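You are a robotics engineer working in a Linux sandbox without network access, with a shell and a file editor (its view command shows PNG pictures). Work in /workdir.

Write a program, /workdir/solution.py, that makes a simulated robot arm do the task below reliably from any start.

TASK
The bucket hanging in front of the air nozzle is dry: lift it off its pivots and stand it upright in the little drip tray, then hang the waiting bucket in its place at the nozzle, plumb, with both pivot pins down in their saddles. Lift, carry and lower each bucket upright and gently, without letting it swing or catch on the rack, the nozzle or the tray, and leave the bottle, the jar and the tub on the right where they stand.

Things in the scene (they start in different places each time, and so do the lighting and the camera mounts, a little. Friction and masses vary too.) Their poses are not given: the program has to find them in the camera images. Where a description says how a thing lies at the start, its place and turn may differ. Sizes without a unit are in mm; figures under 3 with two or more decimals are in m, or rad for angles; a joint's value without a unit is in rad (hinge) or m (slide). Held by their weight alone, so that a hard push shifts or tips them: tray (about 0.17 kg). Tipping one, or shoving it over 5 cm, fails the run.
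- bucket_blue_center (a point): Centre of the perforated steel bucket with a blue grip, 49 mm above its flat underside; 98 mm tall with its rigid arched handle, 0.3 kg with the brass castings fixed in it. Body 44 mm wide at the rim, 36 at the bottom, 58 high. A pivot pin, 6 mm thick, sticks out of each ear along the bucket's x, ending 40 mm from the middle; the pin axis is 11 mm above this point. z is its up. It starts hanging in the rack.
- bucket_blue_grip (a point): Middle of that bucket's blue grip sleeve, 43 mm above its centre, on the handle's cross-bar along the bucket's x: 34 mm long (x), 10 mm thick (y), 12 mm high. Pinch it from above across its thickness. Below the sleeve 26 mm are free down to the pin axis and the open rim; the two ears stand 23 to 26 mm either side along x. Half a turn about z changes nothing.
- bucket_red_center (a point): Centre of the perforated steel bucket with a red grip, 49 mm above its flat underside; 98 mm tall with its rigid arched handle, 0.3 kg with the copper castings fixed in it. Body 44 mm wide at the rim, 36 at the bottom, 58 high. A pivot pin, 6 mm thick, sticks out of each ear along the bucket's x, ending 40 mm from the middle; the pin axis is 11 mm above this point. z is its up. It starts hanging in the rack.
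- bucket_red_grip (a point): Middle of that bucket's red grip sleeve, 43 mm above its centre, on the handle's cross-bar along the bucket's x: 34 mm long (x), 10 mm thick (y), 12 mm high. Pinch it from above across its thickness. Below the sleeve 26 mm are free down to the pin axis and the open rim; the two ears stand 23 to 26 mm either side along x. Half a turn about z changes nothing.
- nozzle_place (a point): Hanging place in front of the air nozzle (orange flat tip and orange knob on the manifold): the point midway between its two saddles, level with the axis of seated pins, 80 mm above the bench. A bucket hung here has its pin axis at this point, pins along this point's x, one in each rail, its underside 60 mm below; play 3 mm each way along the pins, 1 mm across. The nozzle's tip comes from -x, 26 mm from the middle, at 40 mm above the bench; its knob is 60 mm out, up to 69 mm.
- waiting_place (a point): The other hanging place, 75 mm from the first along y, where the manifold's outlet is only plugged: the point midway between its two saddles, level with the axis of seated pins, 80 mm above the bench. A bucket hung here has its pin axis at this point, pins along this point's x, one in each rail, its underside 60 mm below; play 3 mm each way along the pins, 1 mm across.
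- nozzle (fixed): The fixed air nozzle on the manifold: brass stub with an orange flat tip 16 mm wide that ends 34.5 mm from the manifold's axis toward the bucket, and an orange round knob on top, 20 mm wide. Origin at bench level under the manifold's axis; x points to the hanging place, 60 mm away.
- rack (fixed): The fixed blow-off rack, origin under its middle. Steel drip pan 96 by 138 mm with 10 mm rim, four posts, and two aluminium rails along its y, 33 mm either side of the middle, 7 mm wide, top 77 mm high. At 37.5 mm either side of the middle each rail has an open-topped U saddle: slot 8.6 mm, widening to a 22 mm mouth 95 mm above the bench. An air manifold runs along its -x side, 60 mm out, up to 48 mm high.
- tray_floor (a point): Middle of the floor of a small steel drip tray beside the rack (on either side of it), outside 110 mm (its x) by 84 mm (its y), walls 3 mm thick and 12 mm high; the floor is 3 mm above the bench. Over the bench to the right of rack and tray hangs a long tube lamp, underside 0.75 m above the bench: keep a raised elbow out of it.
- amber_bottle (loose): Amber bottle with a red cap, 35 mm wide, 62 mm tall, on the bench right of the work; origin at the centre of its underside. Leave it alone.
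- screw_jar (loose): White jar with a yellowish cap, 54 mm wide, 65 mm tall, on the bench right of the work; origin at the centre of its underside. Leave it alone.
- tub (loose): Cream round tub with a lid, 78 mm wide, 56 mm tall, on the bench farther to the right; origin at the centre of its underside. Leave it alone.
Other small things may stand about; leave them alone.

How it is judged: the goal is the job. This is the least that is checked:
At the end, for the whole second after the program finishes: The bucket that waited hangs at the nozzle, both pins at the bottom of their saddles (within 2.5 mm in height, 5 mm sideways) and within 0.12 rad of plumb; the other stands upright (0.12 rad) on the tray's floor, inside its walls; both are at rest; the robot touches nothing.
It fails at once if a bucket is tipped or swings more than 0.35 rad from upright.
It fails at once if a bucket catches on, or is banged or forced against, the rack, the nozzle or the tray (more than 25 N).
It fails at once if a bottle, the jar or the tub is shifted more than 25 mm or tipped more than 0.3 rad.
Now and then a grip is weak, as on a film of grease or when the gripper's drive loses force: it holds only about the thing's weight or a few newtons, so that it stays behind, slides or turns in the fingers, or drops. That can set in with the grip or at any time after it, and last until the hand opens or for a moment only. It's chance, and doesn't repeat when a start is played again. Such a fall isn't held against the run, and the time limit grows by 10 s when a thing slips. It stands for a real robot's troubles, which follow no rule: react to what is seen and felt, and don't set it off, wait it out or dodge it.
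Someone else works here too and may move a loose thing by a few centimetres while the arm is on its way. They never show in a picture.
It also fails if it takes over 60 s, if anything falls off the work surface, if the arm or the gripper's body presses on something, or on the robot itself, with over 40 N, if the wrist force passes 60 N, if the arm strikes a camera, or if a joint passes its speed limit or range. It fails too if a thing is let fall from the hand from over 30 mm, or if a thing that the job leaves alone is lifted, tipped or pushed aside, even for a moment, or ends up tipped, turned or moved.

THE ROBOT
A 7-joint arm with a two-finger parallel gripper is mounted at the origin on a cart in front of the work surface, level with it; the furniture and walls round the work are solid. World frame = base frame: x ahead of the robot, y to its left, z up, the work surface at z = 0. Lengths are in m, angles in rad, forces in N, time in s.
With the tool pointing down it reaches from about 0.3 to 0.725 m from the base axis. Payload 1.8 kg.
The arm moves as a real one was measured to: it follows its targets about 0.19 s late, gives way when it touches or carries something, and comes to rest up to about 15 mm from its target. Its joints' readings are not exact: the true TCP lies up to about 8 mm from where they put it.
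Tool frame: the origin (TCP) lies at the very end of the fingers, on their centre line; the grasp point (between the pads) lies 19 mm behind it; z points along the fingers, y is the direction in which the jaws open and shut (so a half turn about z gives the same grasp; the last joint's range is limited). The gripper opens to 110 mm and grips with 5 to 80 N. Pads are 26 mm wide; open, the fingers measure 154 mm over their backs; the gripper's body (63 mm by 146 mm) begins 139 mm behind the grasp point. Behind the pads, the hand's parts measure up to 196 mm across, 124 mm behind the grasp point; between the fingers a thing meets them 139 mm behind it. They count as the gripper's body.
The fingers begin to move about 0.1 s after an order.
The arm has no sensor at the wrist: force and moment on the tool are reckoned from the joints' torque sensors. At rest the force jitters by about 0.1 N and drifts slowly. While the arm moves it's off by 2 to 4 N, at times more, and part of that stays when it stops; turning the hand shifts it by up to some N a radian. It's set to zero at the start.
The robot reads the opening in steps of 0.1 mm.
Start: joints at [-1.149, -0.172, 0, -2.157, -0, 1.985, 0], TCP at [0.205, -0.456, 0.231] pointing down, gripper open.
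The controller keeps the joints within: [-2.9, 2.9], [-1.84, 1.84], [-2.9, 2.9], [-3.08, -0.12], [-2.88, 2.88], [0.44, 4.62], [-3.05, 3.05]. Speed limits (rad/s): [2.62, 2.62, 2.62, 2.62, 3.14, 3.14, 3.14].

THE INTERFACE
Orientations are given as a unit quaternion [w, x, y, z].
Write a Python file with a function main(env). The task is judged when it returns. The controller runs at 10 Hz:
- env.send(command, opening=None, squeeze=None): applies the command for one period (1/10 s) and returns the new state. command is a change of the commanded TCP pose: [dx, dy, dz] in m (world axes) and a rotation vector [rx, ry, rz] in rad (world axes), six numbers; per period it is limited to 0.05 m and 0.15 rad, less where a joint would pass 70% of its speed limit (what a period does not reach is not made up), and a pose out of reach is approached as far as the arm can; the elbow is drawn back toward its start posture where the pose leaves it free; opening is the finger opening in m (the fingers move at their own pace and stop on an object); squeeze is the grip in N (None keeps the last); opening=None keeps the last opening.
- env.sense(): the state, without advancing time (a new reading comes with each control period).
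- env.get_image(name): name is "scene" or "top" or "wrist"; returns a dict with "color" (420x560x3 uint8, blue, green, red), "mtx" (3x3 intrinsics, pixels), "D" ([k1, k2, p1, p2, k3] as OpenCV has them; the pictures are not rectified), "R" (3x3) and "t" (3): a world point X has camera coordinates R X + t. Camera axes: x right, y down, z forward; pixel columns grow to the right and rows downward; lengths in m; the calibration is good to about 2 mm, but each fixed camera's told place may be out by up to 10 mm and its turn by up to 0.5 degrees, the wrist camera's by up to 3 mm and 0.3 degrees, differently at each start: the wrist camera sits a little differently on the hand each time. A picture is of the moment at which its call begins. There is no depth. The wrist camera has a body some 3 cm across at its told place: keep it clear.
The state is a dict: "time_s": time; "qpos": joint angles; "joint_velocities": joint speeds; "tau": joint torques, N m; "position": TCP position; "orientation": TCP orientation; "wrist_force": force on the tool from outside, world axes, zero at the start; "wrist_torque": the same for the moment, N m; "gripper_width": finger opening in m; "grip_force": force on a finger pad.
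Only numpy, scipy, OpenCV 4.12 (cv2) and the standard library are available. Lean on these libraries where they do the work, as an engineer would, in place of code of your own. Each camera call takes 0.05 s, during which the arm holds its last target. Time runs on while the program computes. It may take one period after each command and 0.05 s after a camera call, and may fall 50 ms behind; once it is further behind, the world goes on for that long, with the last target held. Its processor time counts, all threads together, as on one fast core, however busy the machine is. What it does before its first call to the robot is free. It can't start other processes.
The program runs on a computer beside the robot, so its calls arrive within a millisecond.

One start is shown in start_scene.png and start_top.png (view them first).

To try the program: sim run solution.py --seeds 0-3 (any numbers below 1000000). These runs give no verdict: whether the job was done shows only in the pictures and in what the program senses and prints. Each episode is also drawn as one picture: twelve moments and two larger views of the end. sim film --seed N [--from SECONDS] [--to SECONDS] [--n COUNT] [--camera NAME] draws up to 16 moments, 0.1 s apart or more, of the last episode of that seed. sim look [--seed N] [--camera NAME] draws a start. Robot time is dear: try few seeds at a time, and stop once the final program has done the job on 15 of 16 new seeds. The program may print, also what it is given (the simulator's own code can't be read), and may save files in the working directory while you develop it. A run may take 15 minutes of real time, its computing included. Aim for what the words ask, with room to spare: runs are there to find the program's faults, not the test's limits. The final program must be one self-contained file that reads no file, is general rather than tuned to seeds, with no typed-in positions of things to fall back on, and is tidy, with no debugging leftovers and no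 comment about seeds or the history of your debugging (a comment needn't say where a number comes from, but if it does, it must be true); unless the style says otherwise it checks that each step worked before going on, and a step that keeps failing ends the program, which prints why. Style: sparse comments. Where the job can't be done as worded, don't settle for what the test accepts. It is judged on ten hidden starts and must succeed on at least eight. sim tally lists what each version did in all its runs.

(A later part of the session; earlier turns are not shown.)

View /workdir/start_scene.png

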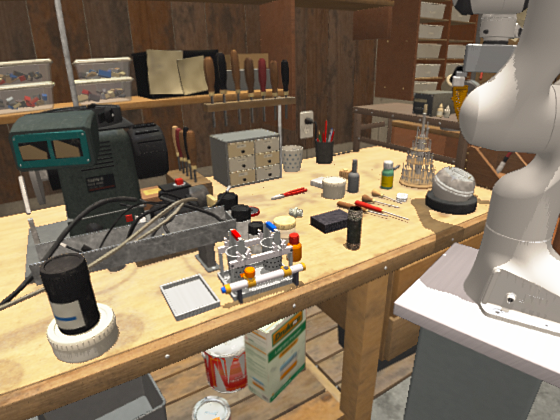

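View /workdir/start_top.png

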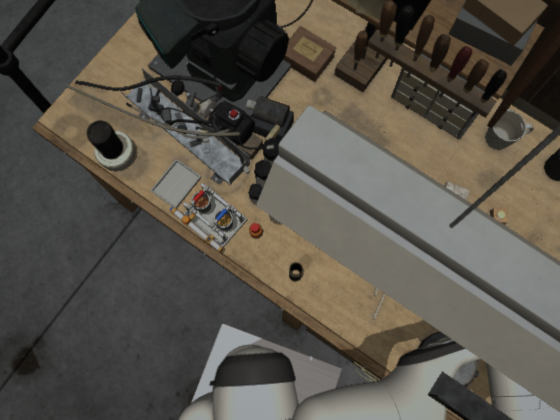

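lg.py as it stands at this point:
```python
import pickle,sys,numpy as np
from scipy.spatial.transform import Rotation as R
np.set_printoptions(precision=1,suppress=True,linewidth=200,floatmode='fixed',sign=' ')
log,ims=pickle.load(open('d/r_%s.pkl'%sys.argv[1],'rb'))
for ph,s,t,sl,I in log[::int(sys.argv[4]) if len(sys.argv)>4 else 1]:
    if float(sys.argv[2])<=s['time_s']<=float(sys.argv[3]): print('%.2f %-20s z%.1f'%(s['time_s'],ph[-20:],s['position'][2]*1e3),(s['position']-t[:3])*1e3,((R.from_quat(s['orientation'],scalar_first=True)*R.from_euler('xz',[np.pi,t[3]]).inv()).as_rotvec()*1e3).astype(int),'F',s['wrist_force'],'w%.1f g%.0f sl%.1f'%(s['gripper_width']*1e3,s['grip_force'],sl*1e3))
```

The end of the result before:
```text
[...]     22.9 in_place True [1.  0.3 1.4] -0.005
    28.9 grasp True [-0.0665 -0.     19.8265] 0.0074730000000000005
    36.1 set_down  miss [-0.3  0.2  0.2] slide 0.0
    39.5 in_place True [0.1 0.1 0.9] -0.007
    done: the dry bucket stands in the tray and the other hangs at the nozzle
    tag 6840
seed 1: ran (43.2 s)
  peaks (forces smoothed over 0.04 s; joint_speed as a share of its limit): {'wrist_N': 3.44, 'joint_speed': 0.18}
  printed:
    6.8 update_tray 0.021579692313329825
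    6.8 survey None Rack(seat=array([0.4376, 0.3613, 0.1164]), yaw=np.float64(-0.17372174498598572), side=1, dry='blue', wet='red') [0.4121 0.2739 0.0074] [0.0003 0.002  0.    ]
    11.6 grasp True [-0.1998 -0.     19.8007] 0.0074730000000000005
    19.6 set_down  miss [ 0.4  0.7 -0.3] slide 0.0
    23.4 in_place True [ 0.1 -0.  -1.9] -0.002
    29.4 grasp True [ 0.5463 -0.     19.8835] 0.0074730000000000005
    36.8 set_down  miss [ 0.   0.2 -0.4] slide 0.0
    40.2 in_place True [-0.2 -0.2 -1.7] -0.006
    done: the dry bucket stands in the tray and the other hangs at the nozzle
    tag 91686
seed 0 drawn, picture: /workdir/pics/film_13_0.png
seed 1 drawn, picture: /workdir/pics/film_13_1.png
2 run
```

View /workdir/pics/film_13_0.png

```bash
cd /workdir; python3 lg.py 6840 8 38 2; cat > sh.py <<'E'
import pickle,sys,numpy as np,cv2
log,ims=pickle.load(open('d/r_%s.pkl'%sys.argv[1],'rb'))
L=[x for x in ims if x[1]=='wrist' and float(sys.argv[2])<=x[2]['time_s']<=float(sys.argv[3])]
L=[L[i] for i in sorted(set(np.linspace(0,len(L)-1,15).round().astype(int)))];o=[]
for ph,n,s,im in L:
    p=cv2.resize(im['color'][140:320,215:395] if len(sys.argv)<5 else im['color'][20:380,120:480],(320,320));cv2.putText(p,'%.1f %s'%(s['time_s'],ph),(3,15),0,.5,(0,255,0));o.append(p)
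o+=[o[0]*0]*(15-len(o));cv2.imwrite('m.png',np.vstack([np.hstack(o[i:i+5]) for i in (0,5,10)]))
E
python3 sh.py 91686 11 41
```

View /workdir/m.png

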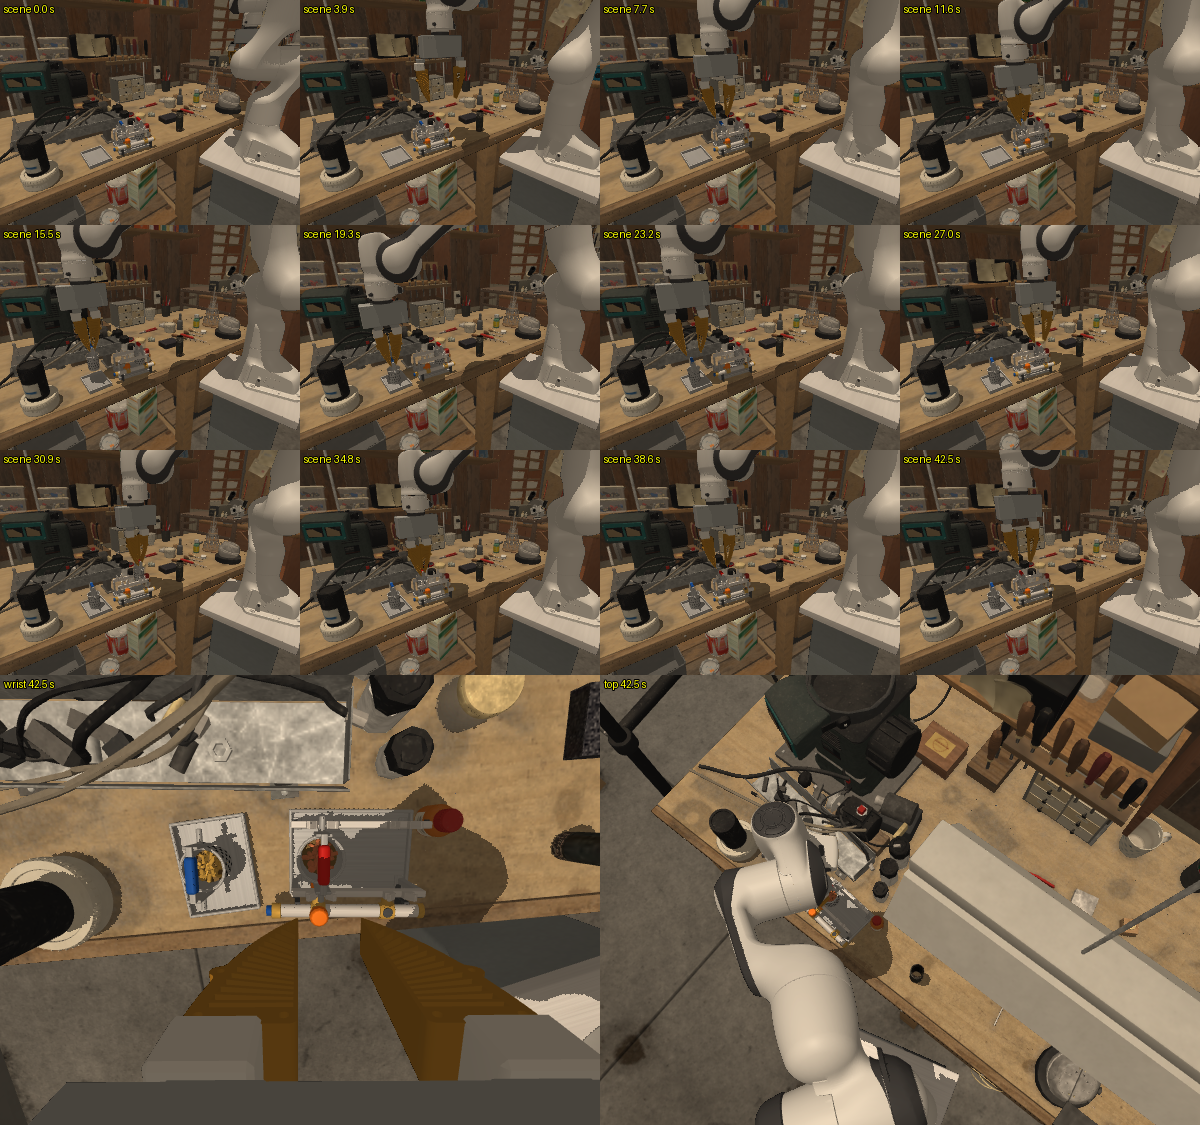

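```text
8.25 grasp                z142.8 [-0.1  1.8 -0.6] [ 2 -1 -1] F [-5.4 -0.3 -0.3] w44.0 g0 sl0.0
8.45 grasp                z140.0 [-0.8 -0.4 -0.2] [ 0  2 -2] F [-5.8 -0.2  0.6] w44.0 g0 sl0.0
8.65 grasp                z131.2 [-1.0 -0.8 -0.9] [ 0  2 -1] F [-6.2 -1.0  0.3] w44.0 g0 sl0.0
8.85 grasp                z120.1 [-0.8 -0.6 -1.2] [-1  2  0] F [-6.0 -0.2 -0.0] w44.0 g0 sl0.0
9.05 grasp                z109.4 [-0.3 -0.4 -0.6] [ 0  2  1] F [-7.2 -1.8 -1.0] w44.0 g0 sl0.0
9.25 grasp                z100.2 [-0.4 -0.1  0.0] [-1  2  2] F [-6.3 -1.0  0.5] w44.0 g0 sl0.0
9.45 grasp/settle         z94.9 [-0.4  0.2  0.6] [-1  2  2] F [-6.1 -0.7 -0.7] w44.0 g0 sl0.0
9.65 grasp/settle         z94.2 [ 0.1  0.2  0.8] [ 0  1  1] F [-5.9 -1.6 -0.5] w44.0 g0 sl0.0
9.85 grasp                z94.2 [ 0.4  0.1  0.7] [ 0  1  1] F [-5.6 -1.8 -0.3] w29.3 g0 sl0.0
10.05 grasp                z93.8 [ 0.2  0.1  0.4] [ 0  0  1] F [-6.2 -2.0 -0.2] w14.7 g0 sl0.0
10.25 grasp/hold           z93.6 [ 0.2  0.1  0.2] [ 0  0  1] F [-5.7 -1.8  0.1] w10.3 g0 sl0.0
10.45 grasp/hold           z93.6 [ 0.2  0.2  0.2] [ 0  0  0] F [-5.7 -1.5 -0.1] w7.5 g45 sl0.0
10.65 grasp/hold           z93.6 [ 0.2  0.1  0.2] [ 0  0  0] F [-5.7 -1.5  0.2] w7.5 g45 sl0.0
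10.90 carry/haul           z93.7 [ 0.2  0.2  0.2] [-1  0  0] F [-5.6 -1.3 -1.0] w7.5 g45 sl0.0
11.15 carry/haul           z94.8 [ 0.8  0.2 -0.5] [ 0 -2  0] F [-6.3 -1.7 -4.9] w7.5 g45 sl0.0
11.35 carry/haul           z99.3 [ 2.1  0.5 -0.7] [ 0 -3  0] F [-7.5 -0.5 -5.8] w7.5 g45 sl0.0
11.60 carry/haul           z108.3 [ 2.2  0.3  1.5] [ 0 -4  0] F [-6.1 -0.2 -4.3] w7.5 g45 sl0.0
11.85 carry/haul           z115.8 [ 0.9 -0.6  1.3] [-1 -3  0] F [-5.1 -1.0 -5.3] w7.5 g45 sl0.0
12.05 carry/haul           z121.9 [ 0.4 -0.3 -0.4] [-1 -3  0] F [-5.6 -1.2 -5.7] w7.5 g45 sl0.0
12.30 carry/haul           z129.1 [ 0.2  0.2  0.1] [-1 -4  0] F [-6.7  0.2 -4.9] w7.5 g45 sl0.0
12.55 carry/haul           z133.3 [-0.0 -0.2 -0.5] [-1 -3  0] F [-5.4 -0.1 -4.3] w7.5 g45 sl0.0
12.80 carry/haul           z134.5 [-0.1 -0.1 -1.1] [-1 -2  0] F [-5.0  0.5 -4.6] w7.5 g45 sl0.0
13.00 carry/haul           z134.7 [-0.5  0.2 -0.9] [-1 -2  0] F [-4.7 -0.4 -4.4] w7.5 g45 sl0.0
13.25 carry/haul           z136.9 [-2.0  2.5  1.3] [ 0 -3  4] F [-6.7 -1.6 -5.1] w7.5 g45 sl0.0
13.45 carry/haul           z137.3 [-2.6  0.6  1.7] [ 1 -3  3] F [-8.0 -0.3 -3.9] w7.5 g45 sl0.0
13.70 carry/haul           z135.5 [-1.0  1.4 -0.1] [ 1  0  3] F [-5.8 -1.9 -4.7] w7.5 g45 sl0.0
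13.95 carry/haul           z135.0 [-0.7  1.8 -0.6] [ 2  0  2] F [-8.0 -0.1 -3.8] w7.5 g45 sl0.0
14.15 carry/haul           z135.1 [-1.0 -0.8 -0.5] [ 2  1  2] F [-6.4  0.1 -4.3] w7.5 g45 sl0.0
14.35 carry/haul           z135.1 [-0.5 -0.4 -0.5] [ 1  2  1] F [-6.2 -1.2 -4.5] w7.5 g45 sl0.0
14.60 carry/haul           z136.3 [-0.8  1.0  0.7] [ 2  1  1] F [-6.1 -2.1 -4.9] w7.5 g45 sl0.0
14.85 carry/haul           z136.1 [-0.7  2.0  0.6] [ 1  0  0] F [-5.7 -1.3 -4.5] w7.5 g45 sl0.0
15.05 carry/haul           z135.5 [-0.6 -0.7 -0.1] [ 1  0  0] F [-6.4 -1.8 -3.4] w7.5 g45 sl0.0
15.30 carry/haul           z135.4 [-0.2 -0.3 -0.2] [ 1  0  0] F [-5.5 -2.0 -4.1] w7.5 g45 sl0.0
15.55 carry/settle         z135.0 [ 0.4 -1.4 -0.6] [ 0  1  0] F [-6.7 -2.0 -5.1] w7.5 g45 sl0.0
15.75 carry/settle         z135.0 [ 0.6 -1.2 -0.6] [ 0  1  0] F [-4.8 -1.3 -4.9] w7.5 g45 sl0.0
16.00 carry/set_down/haul  z134.9 [ 0.1 -0.7 -0.7] [ 0  1  0] F [-5.7 -0.4 -4.5] w7.5 g45 sl0.0
16.25 carry/set_down/haul  z126.8 [-0.6 -0.9 -3.0] [-2  4  0] F [-6.2 -1.0 -2.6] w7.5 g45 sl0.0
16.45 carry/set_down/haul  z115.6 [-0.1 -0.7 -1.5] [-1  3 -2] F [-4.9 -0.6 -4.4] w7.5 g45 sl0.0
16.70 carry/set_down/haul  z103.1 [ 0.1 -1.2 -1.2] [-2  4 -4] F [-6.8  0.1 -4.7] w7.5 g45 sl0.0
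16.90 arry/set_down/settle z100.1 [ 0.1 -0.3  1.5] [-1  3 -4] F [-5.4 -0.8 -4.8] w7.5 g45 sl0.0
17.10 carry/set_down       z100.2 [ 0.2  0.5  1.6] [ 0  2 -3] F [-5.4 -0.8 -4.0] w7.5 g45 sl0.0
17.30 carry/set_down       z99.1 [ 0.0  0.3  1.3] [ 0  1 -3] F [-5.6 -1.1 -4.3] w7.5 g45 sl0.0
17.55 carry/set_down       z93.1 [-0.2 -0.3 -0.7] [ 0  0 -3] F [-6.5 -2.5 -5.5] w7.5 g45 sl0.0
17.75 carry/set_down       z87.9 [-0.2 -0.3 -0.3] [-1  1 -2] F [-7.5 -0.1 -5.0] w7.5 g45 sl0.0
18.00 carry/set_down       z83.9 [ 0.2 -0.1 -0.1] [-1  0 -1] F [-5.9 -0.3 -3.7] w7.5 g45 sl0.0
18.20 carry/set_down       z81.9 [ 0.1 -0.1  0.6] [-1  0  0] F [-5.7 -0.5 -4.2] w7.5 g45 sl0.0
18.40 carry/set_down       z80.2 [ 0.2 -0.1  0.7] [-1  0  0] F [-5.5 -1.6 -4.1] w7.5 g45 sl0.0
18.60 carry/set_down       z78.1 [ 0.1 -0.2  0.4] [-1  0  0] F [-5.3 -1.5 -3.4] w7.5 g45 sl0.0
18.80 carry/set_down       z77.3 [ 0.5  0.2  1.4] [ 0 -1  0] F [-6.5 -1.0 -2.9] w7.5 g45 sl0.0
19.00 carry/set_down       z77.2 [ 0.5  0.3  3.1] [ 0 -2  0] F [-6.7 -1.8 -0.4] w7.5 g45 sl0.0
19.20 carry/set_down       z77.2 [ 0.6  0.3 -0.0] [ 0 -2  0] F [-7.1 -1.9  2.1] w7.5 g45 sl0.0
19.40 release/hold         z77.2 [ 0.6  0.3 -0.0] [ 0 -2  0] F [-6.8 -1.5  0.2] w8.9 g8 sl0.0
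19.60 release/hold         z77.2 [ 0.6  0.3 -0.0] [ 0 -2  1] F [-6.5 -1.1  0.3] w9.4 g4 sl0.0
19.80 release/hold         z77.2 [ 0.9 -0.0 -0.0] [-1 -3  1] F [-5.8 -0.7 -0.3] w12.3 g0 sl0.0
20.00 release/hold         z77.2 [ 1.2 -0.3 -0.1] [-1 -3  0] F [-6.0 -0.6 -0.4] w37.6 g0 sl0.0
20.20 release              z77.2 [ 1.1 -0.2  0.0] [-1 -3  1] F [-5.9 -0.5 -0.4] w43.9 g0 sl0.0
20.40 release              z82.1 [ 2.1  1.1 -0.0] [ 0 -5  1] F [-5.7 -1.5 -0.7] w44.0 g0 sl0.0
20.60 release              z96.5 [ 2.9  1.6  2.2] [ 0 -5  1] F [-5.1 -0.1 -0.7] w44.0 g0 sl0.0
20.80 release              z112.7 [ 2.0  0.5  2.4] [ 0 -6  1] F [-6.6 -0.5 -0.7] w44.0 g0 sl0.0
21.00 release              z127.3 [ 0.4  0.1  1.1] [ 0 -3 -1] F [-6.0 -0.3 -0.2] w44.0 g0 sl0.0
21.20 release              z138.5 [ 0.2 -0.2 -0.0] [ 1 -4 -1] F [-6.5 -0.3  0.5] w44.0 g0 sl0.0
21.40 locate/settle        z142.2 [-0.1 -0.3 -1.2] [ 0 -3 -1] F [-6.1  0.2  0.5] w44.0 g0 sl0.0
21.60 locate/settle        z142.1 [-1.1 -1.1 -1.3] [ 0 -1 -1] F [-6.0  0.6 -0.8] w44.0 g0 sl0.0
21.85 locate               z142.5 [-1.1 -0.7 -1.0] [ 0 -1  0] F [-5.4  0.7 -0.8] w44.0 g0 sl0.0
22.05 locate               z142.4 [-0.1  1.4 -1.0] [ 0 -1  4] F [-6.0 -0.1  0.2] w44.0 g0 sl0.0
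22.25 locate               z141.9 [-0.1  2.9 -1.6] [-2  0  4] F [-6.5 -0.2 -1.2] w44.0 g0 sl0.0
22.45 locate               z142.9 [-0.9  1.2 -0.5] [-5  2  4] F [-5.2 -0.1 -0.1] w44.0 g0 sl0.0
22.65 locate/settle        z144.4 [ 0.3 -0.8  1.0] [-3  0  4] F [-5.8 -1.3 -1.2] w44.0 g0 sl0.0
22.85 locate/settle        z143.8 [ 0.2 -1.9  0.4] [-3  0  3] F [-5.2 -0.3 -1.2] w44.0 g0 sl0.0
23.10 locate               z143.4 [ 0.2 -1.8  0.0] [-2  0  2] F [-5.0 -0.8 -0.6] w44.0 g0 sl0.0
23.30 locate               z142.3 [ 0.6 -0.6 -1.2] [-3  0  0] F [-5.6  1.1 -0.5] w44.0 g0 sl0.0
23.50 locate               z142.0 [ 2.7 -1.1 -1.4] [-2  5 -5] F [-5.8  0.2 -0.7] w44.0 g0 sl0.0
23.70 locate               z143.3 [ 2.7 -1.3 -0.2] [-1  6 -5] F [-6.1 -0.3  0.3] w44.0 g0 sl0.0
23.90 locate               z143.9 [ 0.2 -0.5  0.5] [-1  6 -4] F [-6.0  0.4 -1.5] w44.0 g0 sl0.0
24.10 locate               z143.9 [-0.8 -0.7  0.5] [ 0  8 -4] F [-5.0 -0.2 -0.1] w44.0 g0 sl0.0
24.30 locate               z143.9 [-1.9  0.5  0.5] [ 3  7 -3] F [-6.3 -1.3 -0.8] w44.0 g0 sl0.0
24.50 locate               z143.9 [-2.4  1.0  0.5] [ 1  4 -1] F [-7.3  0.3 -1.2] w44.0 g0 sl0.0
24.70 locate               z144.2 [-2.0  1.5  0.7] [ 3  2 -1] F [-7.3 -0.2 -0.5] w44.0 g0 sl0.0
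24.90 locate/settle        z144.3 [-2.3  2.2  0.9] [ 4  0  0] F [-7.0 -0.4 -0.5] w44.0 g0 sl0.0
25.15 locate               z144.0 [-1.7  1.0  0.6] [ 4  0  0] F [-6.2 -0.1 -1.3] w44.0 g0 sl0.0
25.35 locate               z143.6 [-0.8 -0.2  0.2] [ 5 -1  0] F [-6.8  0.3 -1.3] w44.0 g0 sl0.0
25.55 locate               z143.3 [-1.6 -0.7 -0.2] [ 4 -2  0] F [-7.3 -1.0  0.3] w44.0 g0 sl0.0
25.75 locate               z144.1 [-0.2 -0.3  0.6] [ 5 -4  0] F [-6.6 -0.5  1.0] w44.0 g0 sl0.0
25.95 locate               z143.3 [ 0.5  0.1 -0.1] [ 4 -3  0] F [-5.3 -1.7  0.7] w44.0 g0 sl0.0
26.15 locate/settle        z142.2 [ 0.4  1.1 -1.2] [ 2 -2  0] F [-5.7 -1.1  0.2] w44.0 g0 sl0.0
26.45 grasp                z143.3 [ 2.3  1.1 -0.1] [ 3 -4  0] F [-6.7 -1.7 -0.4] w44.0 g0 sl0.0
26.65 grasp                z142.7 [ 2.0  0.5  0.1] [ 2 -3  0] F [-6.8 -1.6 -0.6] w44.0 g0 sl0.0
26.85 grasp                z136.3 [-1.3 -1.4 -0.3] [-1  3  0] F [-6.7 -2.2 -0.3] w44.0 g0 sl0.0
27.05 grasp                z126.4 [-0.7 -1.1 -0.6] [-1  0  1] F [-5.2 -0.5 -0.9] w44.0 g0 sl0.0
27.25 grasp                z114.9 [-0.6 -1.3 -0.7] [-3  1  1] F [-5.1  0.1 -0.7] w44.0 g0 sl0.0
27.45 grasp                z104.4 [-0.1 -0.8 -0.3] [-3  0  0] F [-5.1 -0.4  0.4] w44.0 g0 sl0.0
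27.65 grasp                z96.9 [-0.4 -0.2  0.2] [-2  2  0] F [-6.6 -0.1 -0.8] w44.0 g0 sl0.0
27.85 grasp/settle         z94.1 [-0.0 -0.0  0.7] [-2  1  0] F [-7.2 -0.7 -0.4] w44.0 g0 sl0.0
28.05 grasp                z94.1 [ 0.4  0.0  0.7] [-1  0  0] F [-7.2 -0.7 -0.3] w44.0 g0 sl0.0
28.25 grasp                z93.9 [ 0.2  0.1  0.5] [-1  0  0] F [-7.1 -0.7 -0.6] w19.5 g0 sl0.0
28.45 grasp                z93.7 [ 0.1  0.2  0.2] [-1  0  0] F [-6.7 -0.6 -0.4] w12.3 g0 sl0.0
28.65 grasp/hold           z93.6 [ 0.1  0.2  0.2] [ 0  0  0] F [-6.3 -0.8 -0.2] w8.5 g10 sl0.0
28.85 grasp/hold           z93.6 [ 0.2  0.2  0.2] [ 0  0  0] F [-6.4 -0.4 -0.5] w7.5 g45 sl0.0
29.10 carry/haul           z93.6 [ 0.2  0.2  0.2] [ 0  0  0] F [-6.6 -0.4 -0.4] w7.5 g45 sl0.0
29.30 carry/haul           z94.0 [ 0.4  0.3  0.0] [ 0  0  0] F [-6.3 -0.6 -3.7] w7.5 g45 sl0.0
29.55 carry/haul           z97.8 [ 2.1  0.8  0.4] [ 2 -5 -1] F [-7.0 -0.1 -4.1] w7.5 g45 sl0.0
29.80 carry/haul           z105.2 [ 1.6  1.1  2.0] [ 0 -2  0] F [-5.8  0.6 -3.7] w7.5 g45 sl0.0
30.00 carry/haul           z111.1 [ 1.0  1.0  0.6] [ 1 -3  0] F [-5.9  0.0 -3.7] w7.5 g45 sl0.0
30.25 carry/haul           z119.2 [ 0.3  0.2  0.7] [ 0 -2  0] F [-5.9 -0.2 -3.4] w7.5 g45 sl0.0
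30.50 carry/haul           z126.7 [ 0.2  0.2  0.9] [ 0 -2  0] F [-4.5 -0.6 -3.6] w7.5 g45 sl0.0
30.70 carry/haul           z131.1 [-0.1  0.1 -0.7] [ 0 -2  0] F [-5.1 -0.5 -2.9] w7.5 g45 sl0.0
30.95 carry/haul           z134.3 [ 0.1 -0.1 -0.8] [ 0 -2  0] F [-6.1 -0.8 -2.1] w7.5 g45 sl0.0
31.15 carry/haul           z134.7 [-0.2 -0.3 -0.9] [ 0 -2  0] F [-5.5 -1.2 -2.3] w7.5 g45 sl0.0
31.35 carry/haul           z135.3 [-1.0  0.1 -0.3] [ 0 -2  3] F [-5.4 -1.7 -2.8] w7.5 g45 sl0.0
31.60 carry/haul           z137.0 [-1.2  0.8  1.4] [ 1 -4  4] F [-6.7 -1.4 -3.1] w7.5 g45 sl0.0
31.85 carry/haul           z136.4 [ 0.8  1.0  0.8] [ 0 -4  2] F [-4.8 -1.0 -2.8] w7.5 g45 sl0.0
32.05 carry/haul           z135.5 [ 0.4 -1.6 -0.1] [ 0 -3  2] F [-6.3 -0.8 -2.8] w7.5 g45 sl0.0
32.30 carry/haul           z135.6 [ 0.2 -0.1  0.0] [ 0 -2  2] F [-5.6 -0.3 -3.0] w7.5 g45 sl0.0
32.55 carry/haul           z135.3 [ 0.3 -0.3 -0.3] [ 0 -1  1] F [-5.7 -1.4 -3.9] w7.5 g45 sl0.0
32.75 carry/settle         z134.8 [-0.1 -2.3 -0.8] [ 0  0  1] F [-6.0 -1.1 -1.6] w7.5 g45 sl0.0
32.95 carry/settle         z135.0 [-0.0 -1.6 -0.6] [ 0  0  0] F [-7.5 -1.5 -2.1] w7.5 g45 sl0.0
33.15 carry/settle         z135.5 [-0.1 -0.9 -0.1] [ 0  0  0] F [-7.1 -0.9 -1.8] w7.5 g45 sl0.0
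33.40 carry/set_down       z135.7 [-0.3 -0.3  0.0] [ 0  0  0] F [-6.4 -0.6 -1.8] w7.5 g45 sl0.0
33.60 carry/set_down       z134.5 [-0.9 -0.3 -0.3] [-1  2  1] F [-6.2 -1.0 -2.6] w7.5 g45 sl0.0
33.85 carry/set_down       z129.1 [-1.1 -0.2 -1.7] [-3  4  1] F [-6.1 -1.0 -2.0] w7.5 g45 sl0.0
34.05 carry/set_down       z124.5 [-0.7  0.2 -0.8] [-2  3  1] F [-5.9 -1.0 -3.0] w7.5 g45 sl0.0
34.30 carry/set_down       z118.6 [-0.6  0.3 -1.0] [-1  3  1] F [-5.6 -0.5 -2.6] w7.5 g45 sl0.0
34.50 carry/set_down       z114.1 [-0.5  0.5  0.1] [-1  2  1] F [-5.4 -1.4 -1.9] w7.5 g45 sl0.0
34.75 carry/set_down       z107.7 [-0.3  0.2 -0.7] [ 0  2  0] F [-5.6 -0.5 -1.9] w7.5 g45 sl0.0
34.95 carry/set_down       z103.5 [-0.2 -0.0  0.3] [ 0  2  0] F [-5.0 -0.9 -3.3] w7.5 g45 sl0.0
35.20 carry/set_down       z100.0 [-0.2  0.2  0.3] [ 0  2  0] F [-5.9 -0.4 -3.8] w7.5 g45 sl0.0
35.40 carry/set_down       z98.1 [-0.2  0.3  0.5] [ 0  2  0] F [-5.8 -1.3 -3.6] w7.5 g45 sl0.0
35.60 carry/set_down       z96.4 [-0.1  0.2  0.7] [ 0  1  0] F [-6.3 -1.7 -3.4] w7.5 g45 sl0.0
35.80 carry/set_down       z94.3 [-0.2  0.2  0.4] [ 0  1  0] F [-7.0 -1.6 -2.9] w7.5 g45 sl0.0
36.00 carry/set_down       z93.9 [-0.2  0.3  1.8] [ 0  1  0] F [-8.1 -2.1  0.5] w7.5 g45 sl0.0
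36.20 release/hold         z93.9 [-0.2  0.4 -0.0] [ 0  1  0] F [-7.1 -1.7  0.9] w8.9 g8 sl0.0
36.40 release/hold         z93.9 [-0.2  0.4 -0.0] [ 0  1  0] F [-7.1 -1.5  0.7] w8.9 g8 sl0.0
36.60 release/hold         z93.8 [-0.2  0.3 -0.0] [ 0  1  0] F [-6.9 -1.2  0.5] w10.3 g0 sl0.0
36.80 release/hold         z93.8 [-0.1  0.2 -0.0] [ 0  1  0] F [-7.1 -1.2  0.5] w16.8 g0 sl0.0
37.00 release              z93.8 [-0.1  0.2 -0.0] [ 0  1  0] F [-6.9 -1.1  0.5] w43.3 g0 sl0.0
37.20 release              z94.9 [ 0.7  0.9 -0.4] [ 1  0  0] F [-6.5 -2.6  0.0] w44.0 g0 sl0.0
37.40 release              z104.9 [ 2.7  2.2  0.3] [ 1 -1  0] F [-5.2 -0.7 -0.5] w44.0 g0 sl0.0
37.60 release              z120.2 [ 2.2  1.3  1.6] [ 1 -1  0] F [-5.5 -1.5 -1.7] w44.0 g0 sl0.0
37.80 release              z134.2 [ 1.0  0.2  1.5] [ 2 -2  0] F [-6.3 -0.2  0.0] w44.0 g0 sl0.0
38.00 locate               z142.1 [ 0.1 -0.1  0.0] [ 2 -3  0] F [-6.1 -0.1 -0.9] w44.0 g0 sl0.0
```

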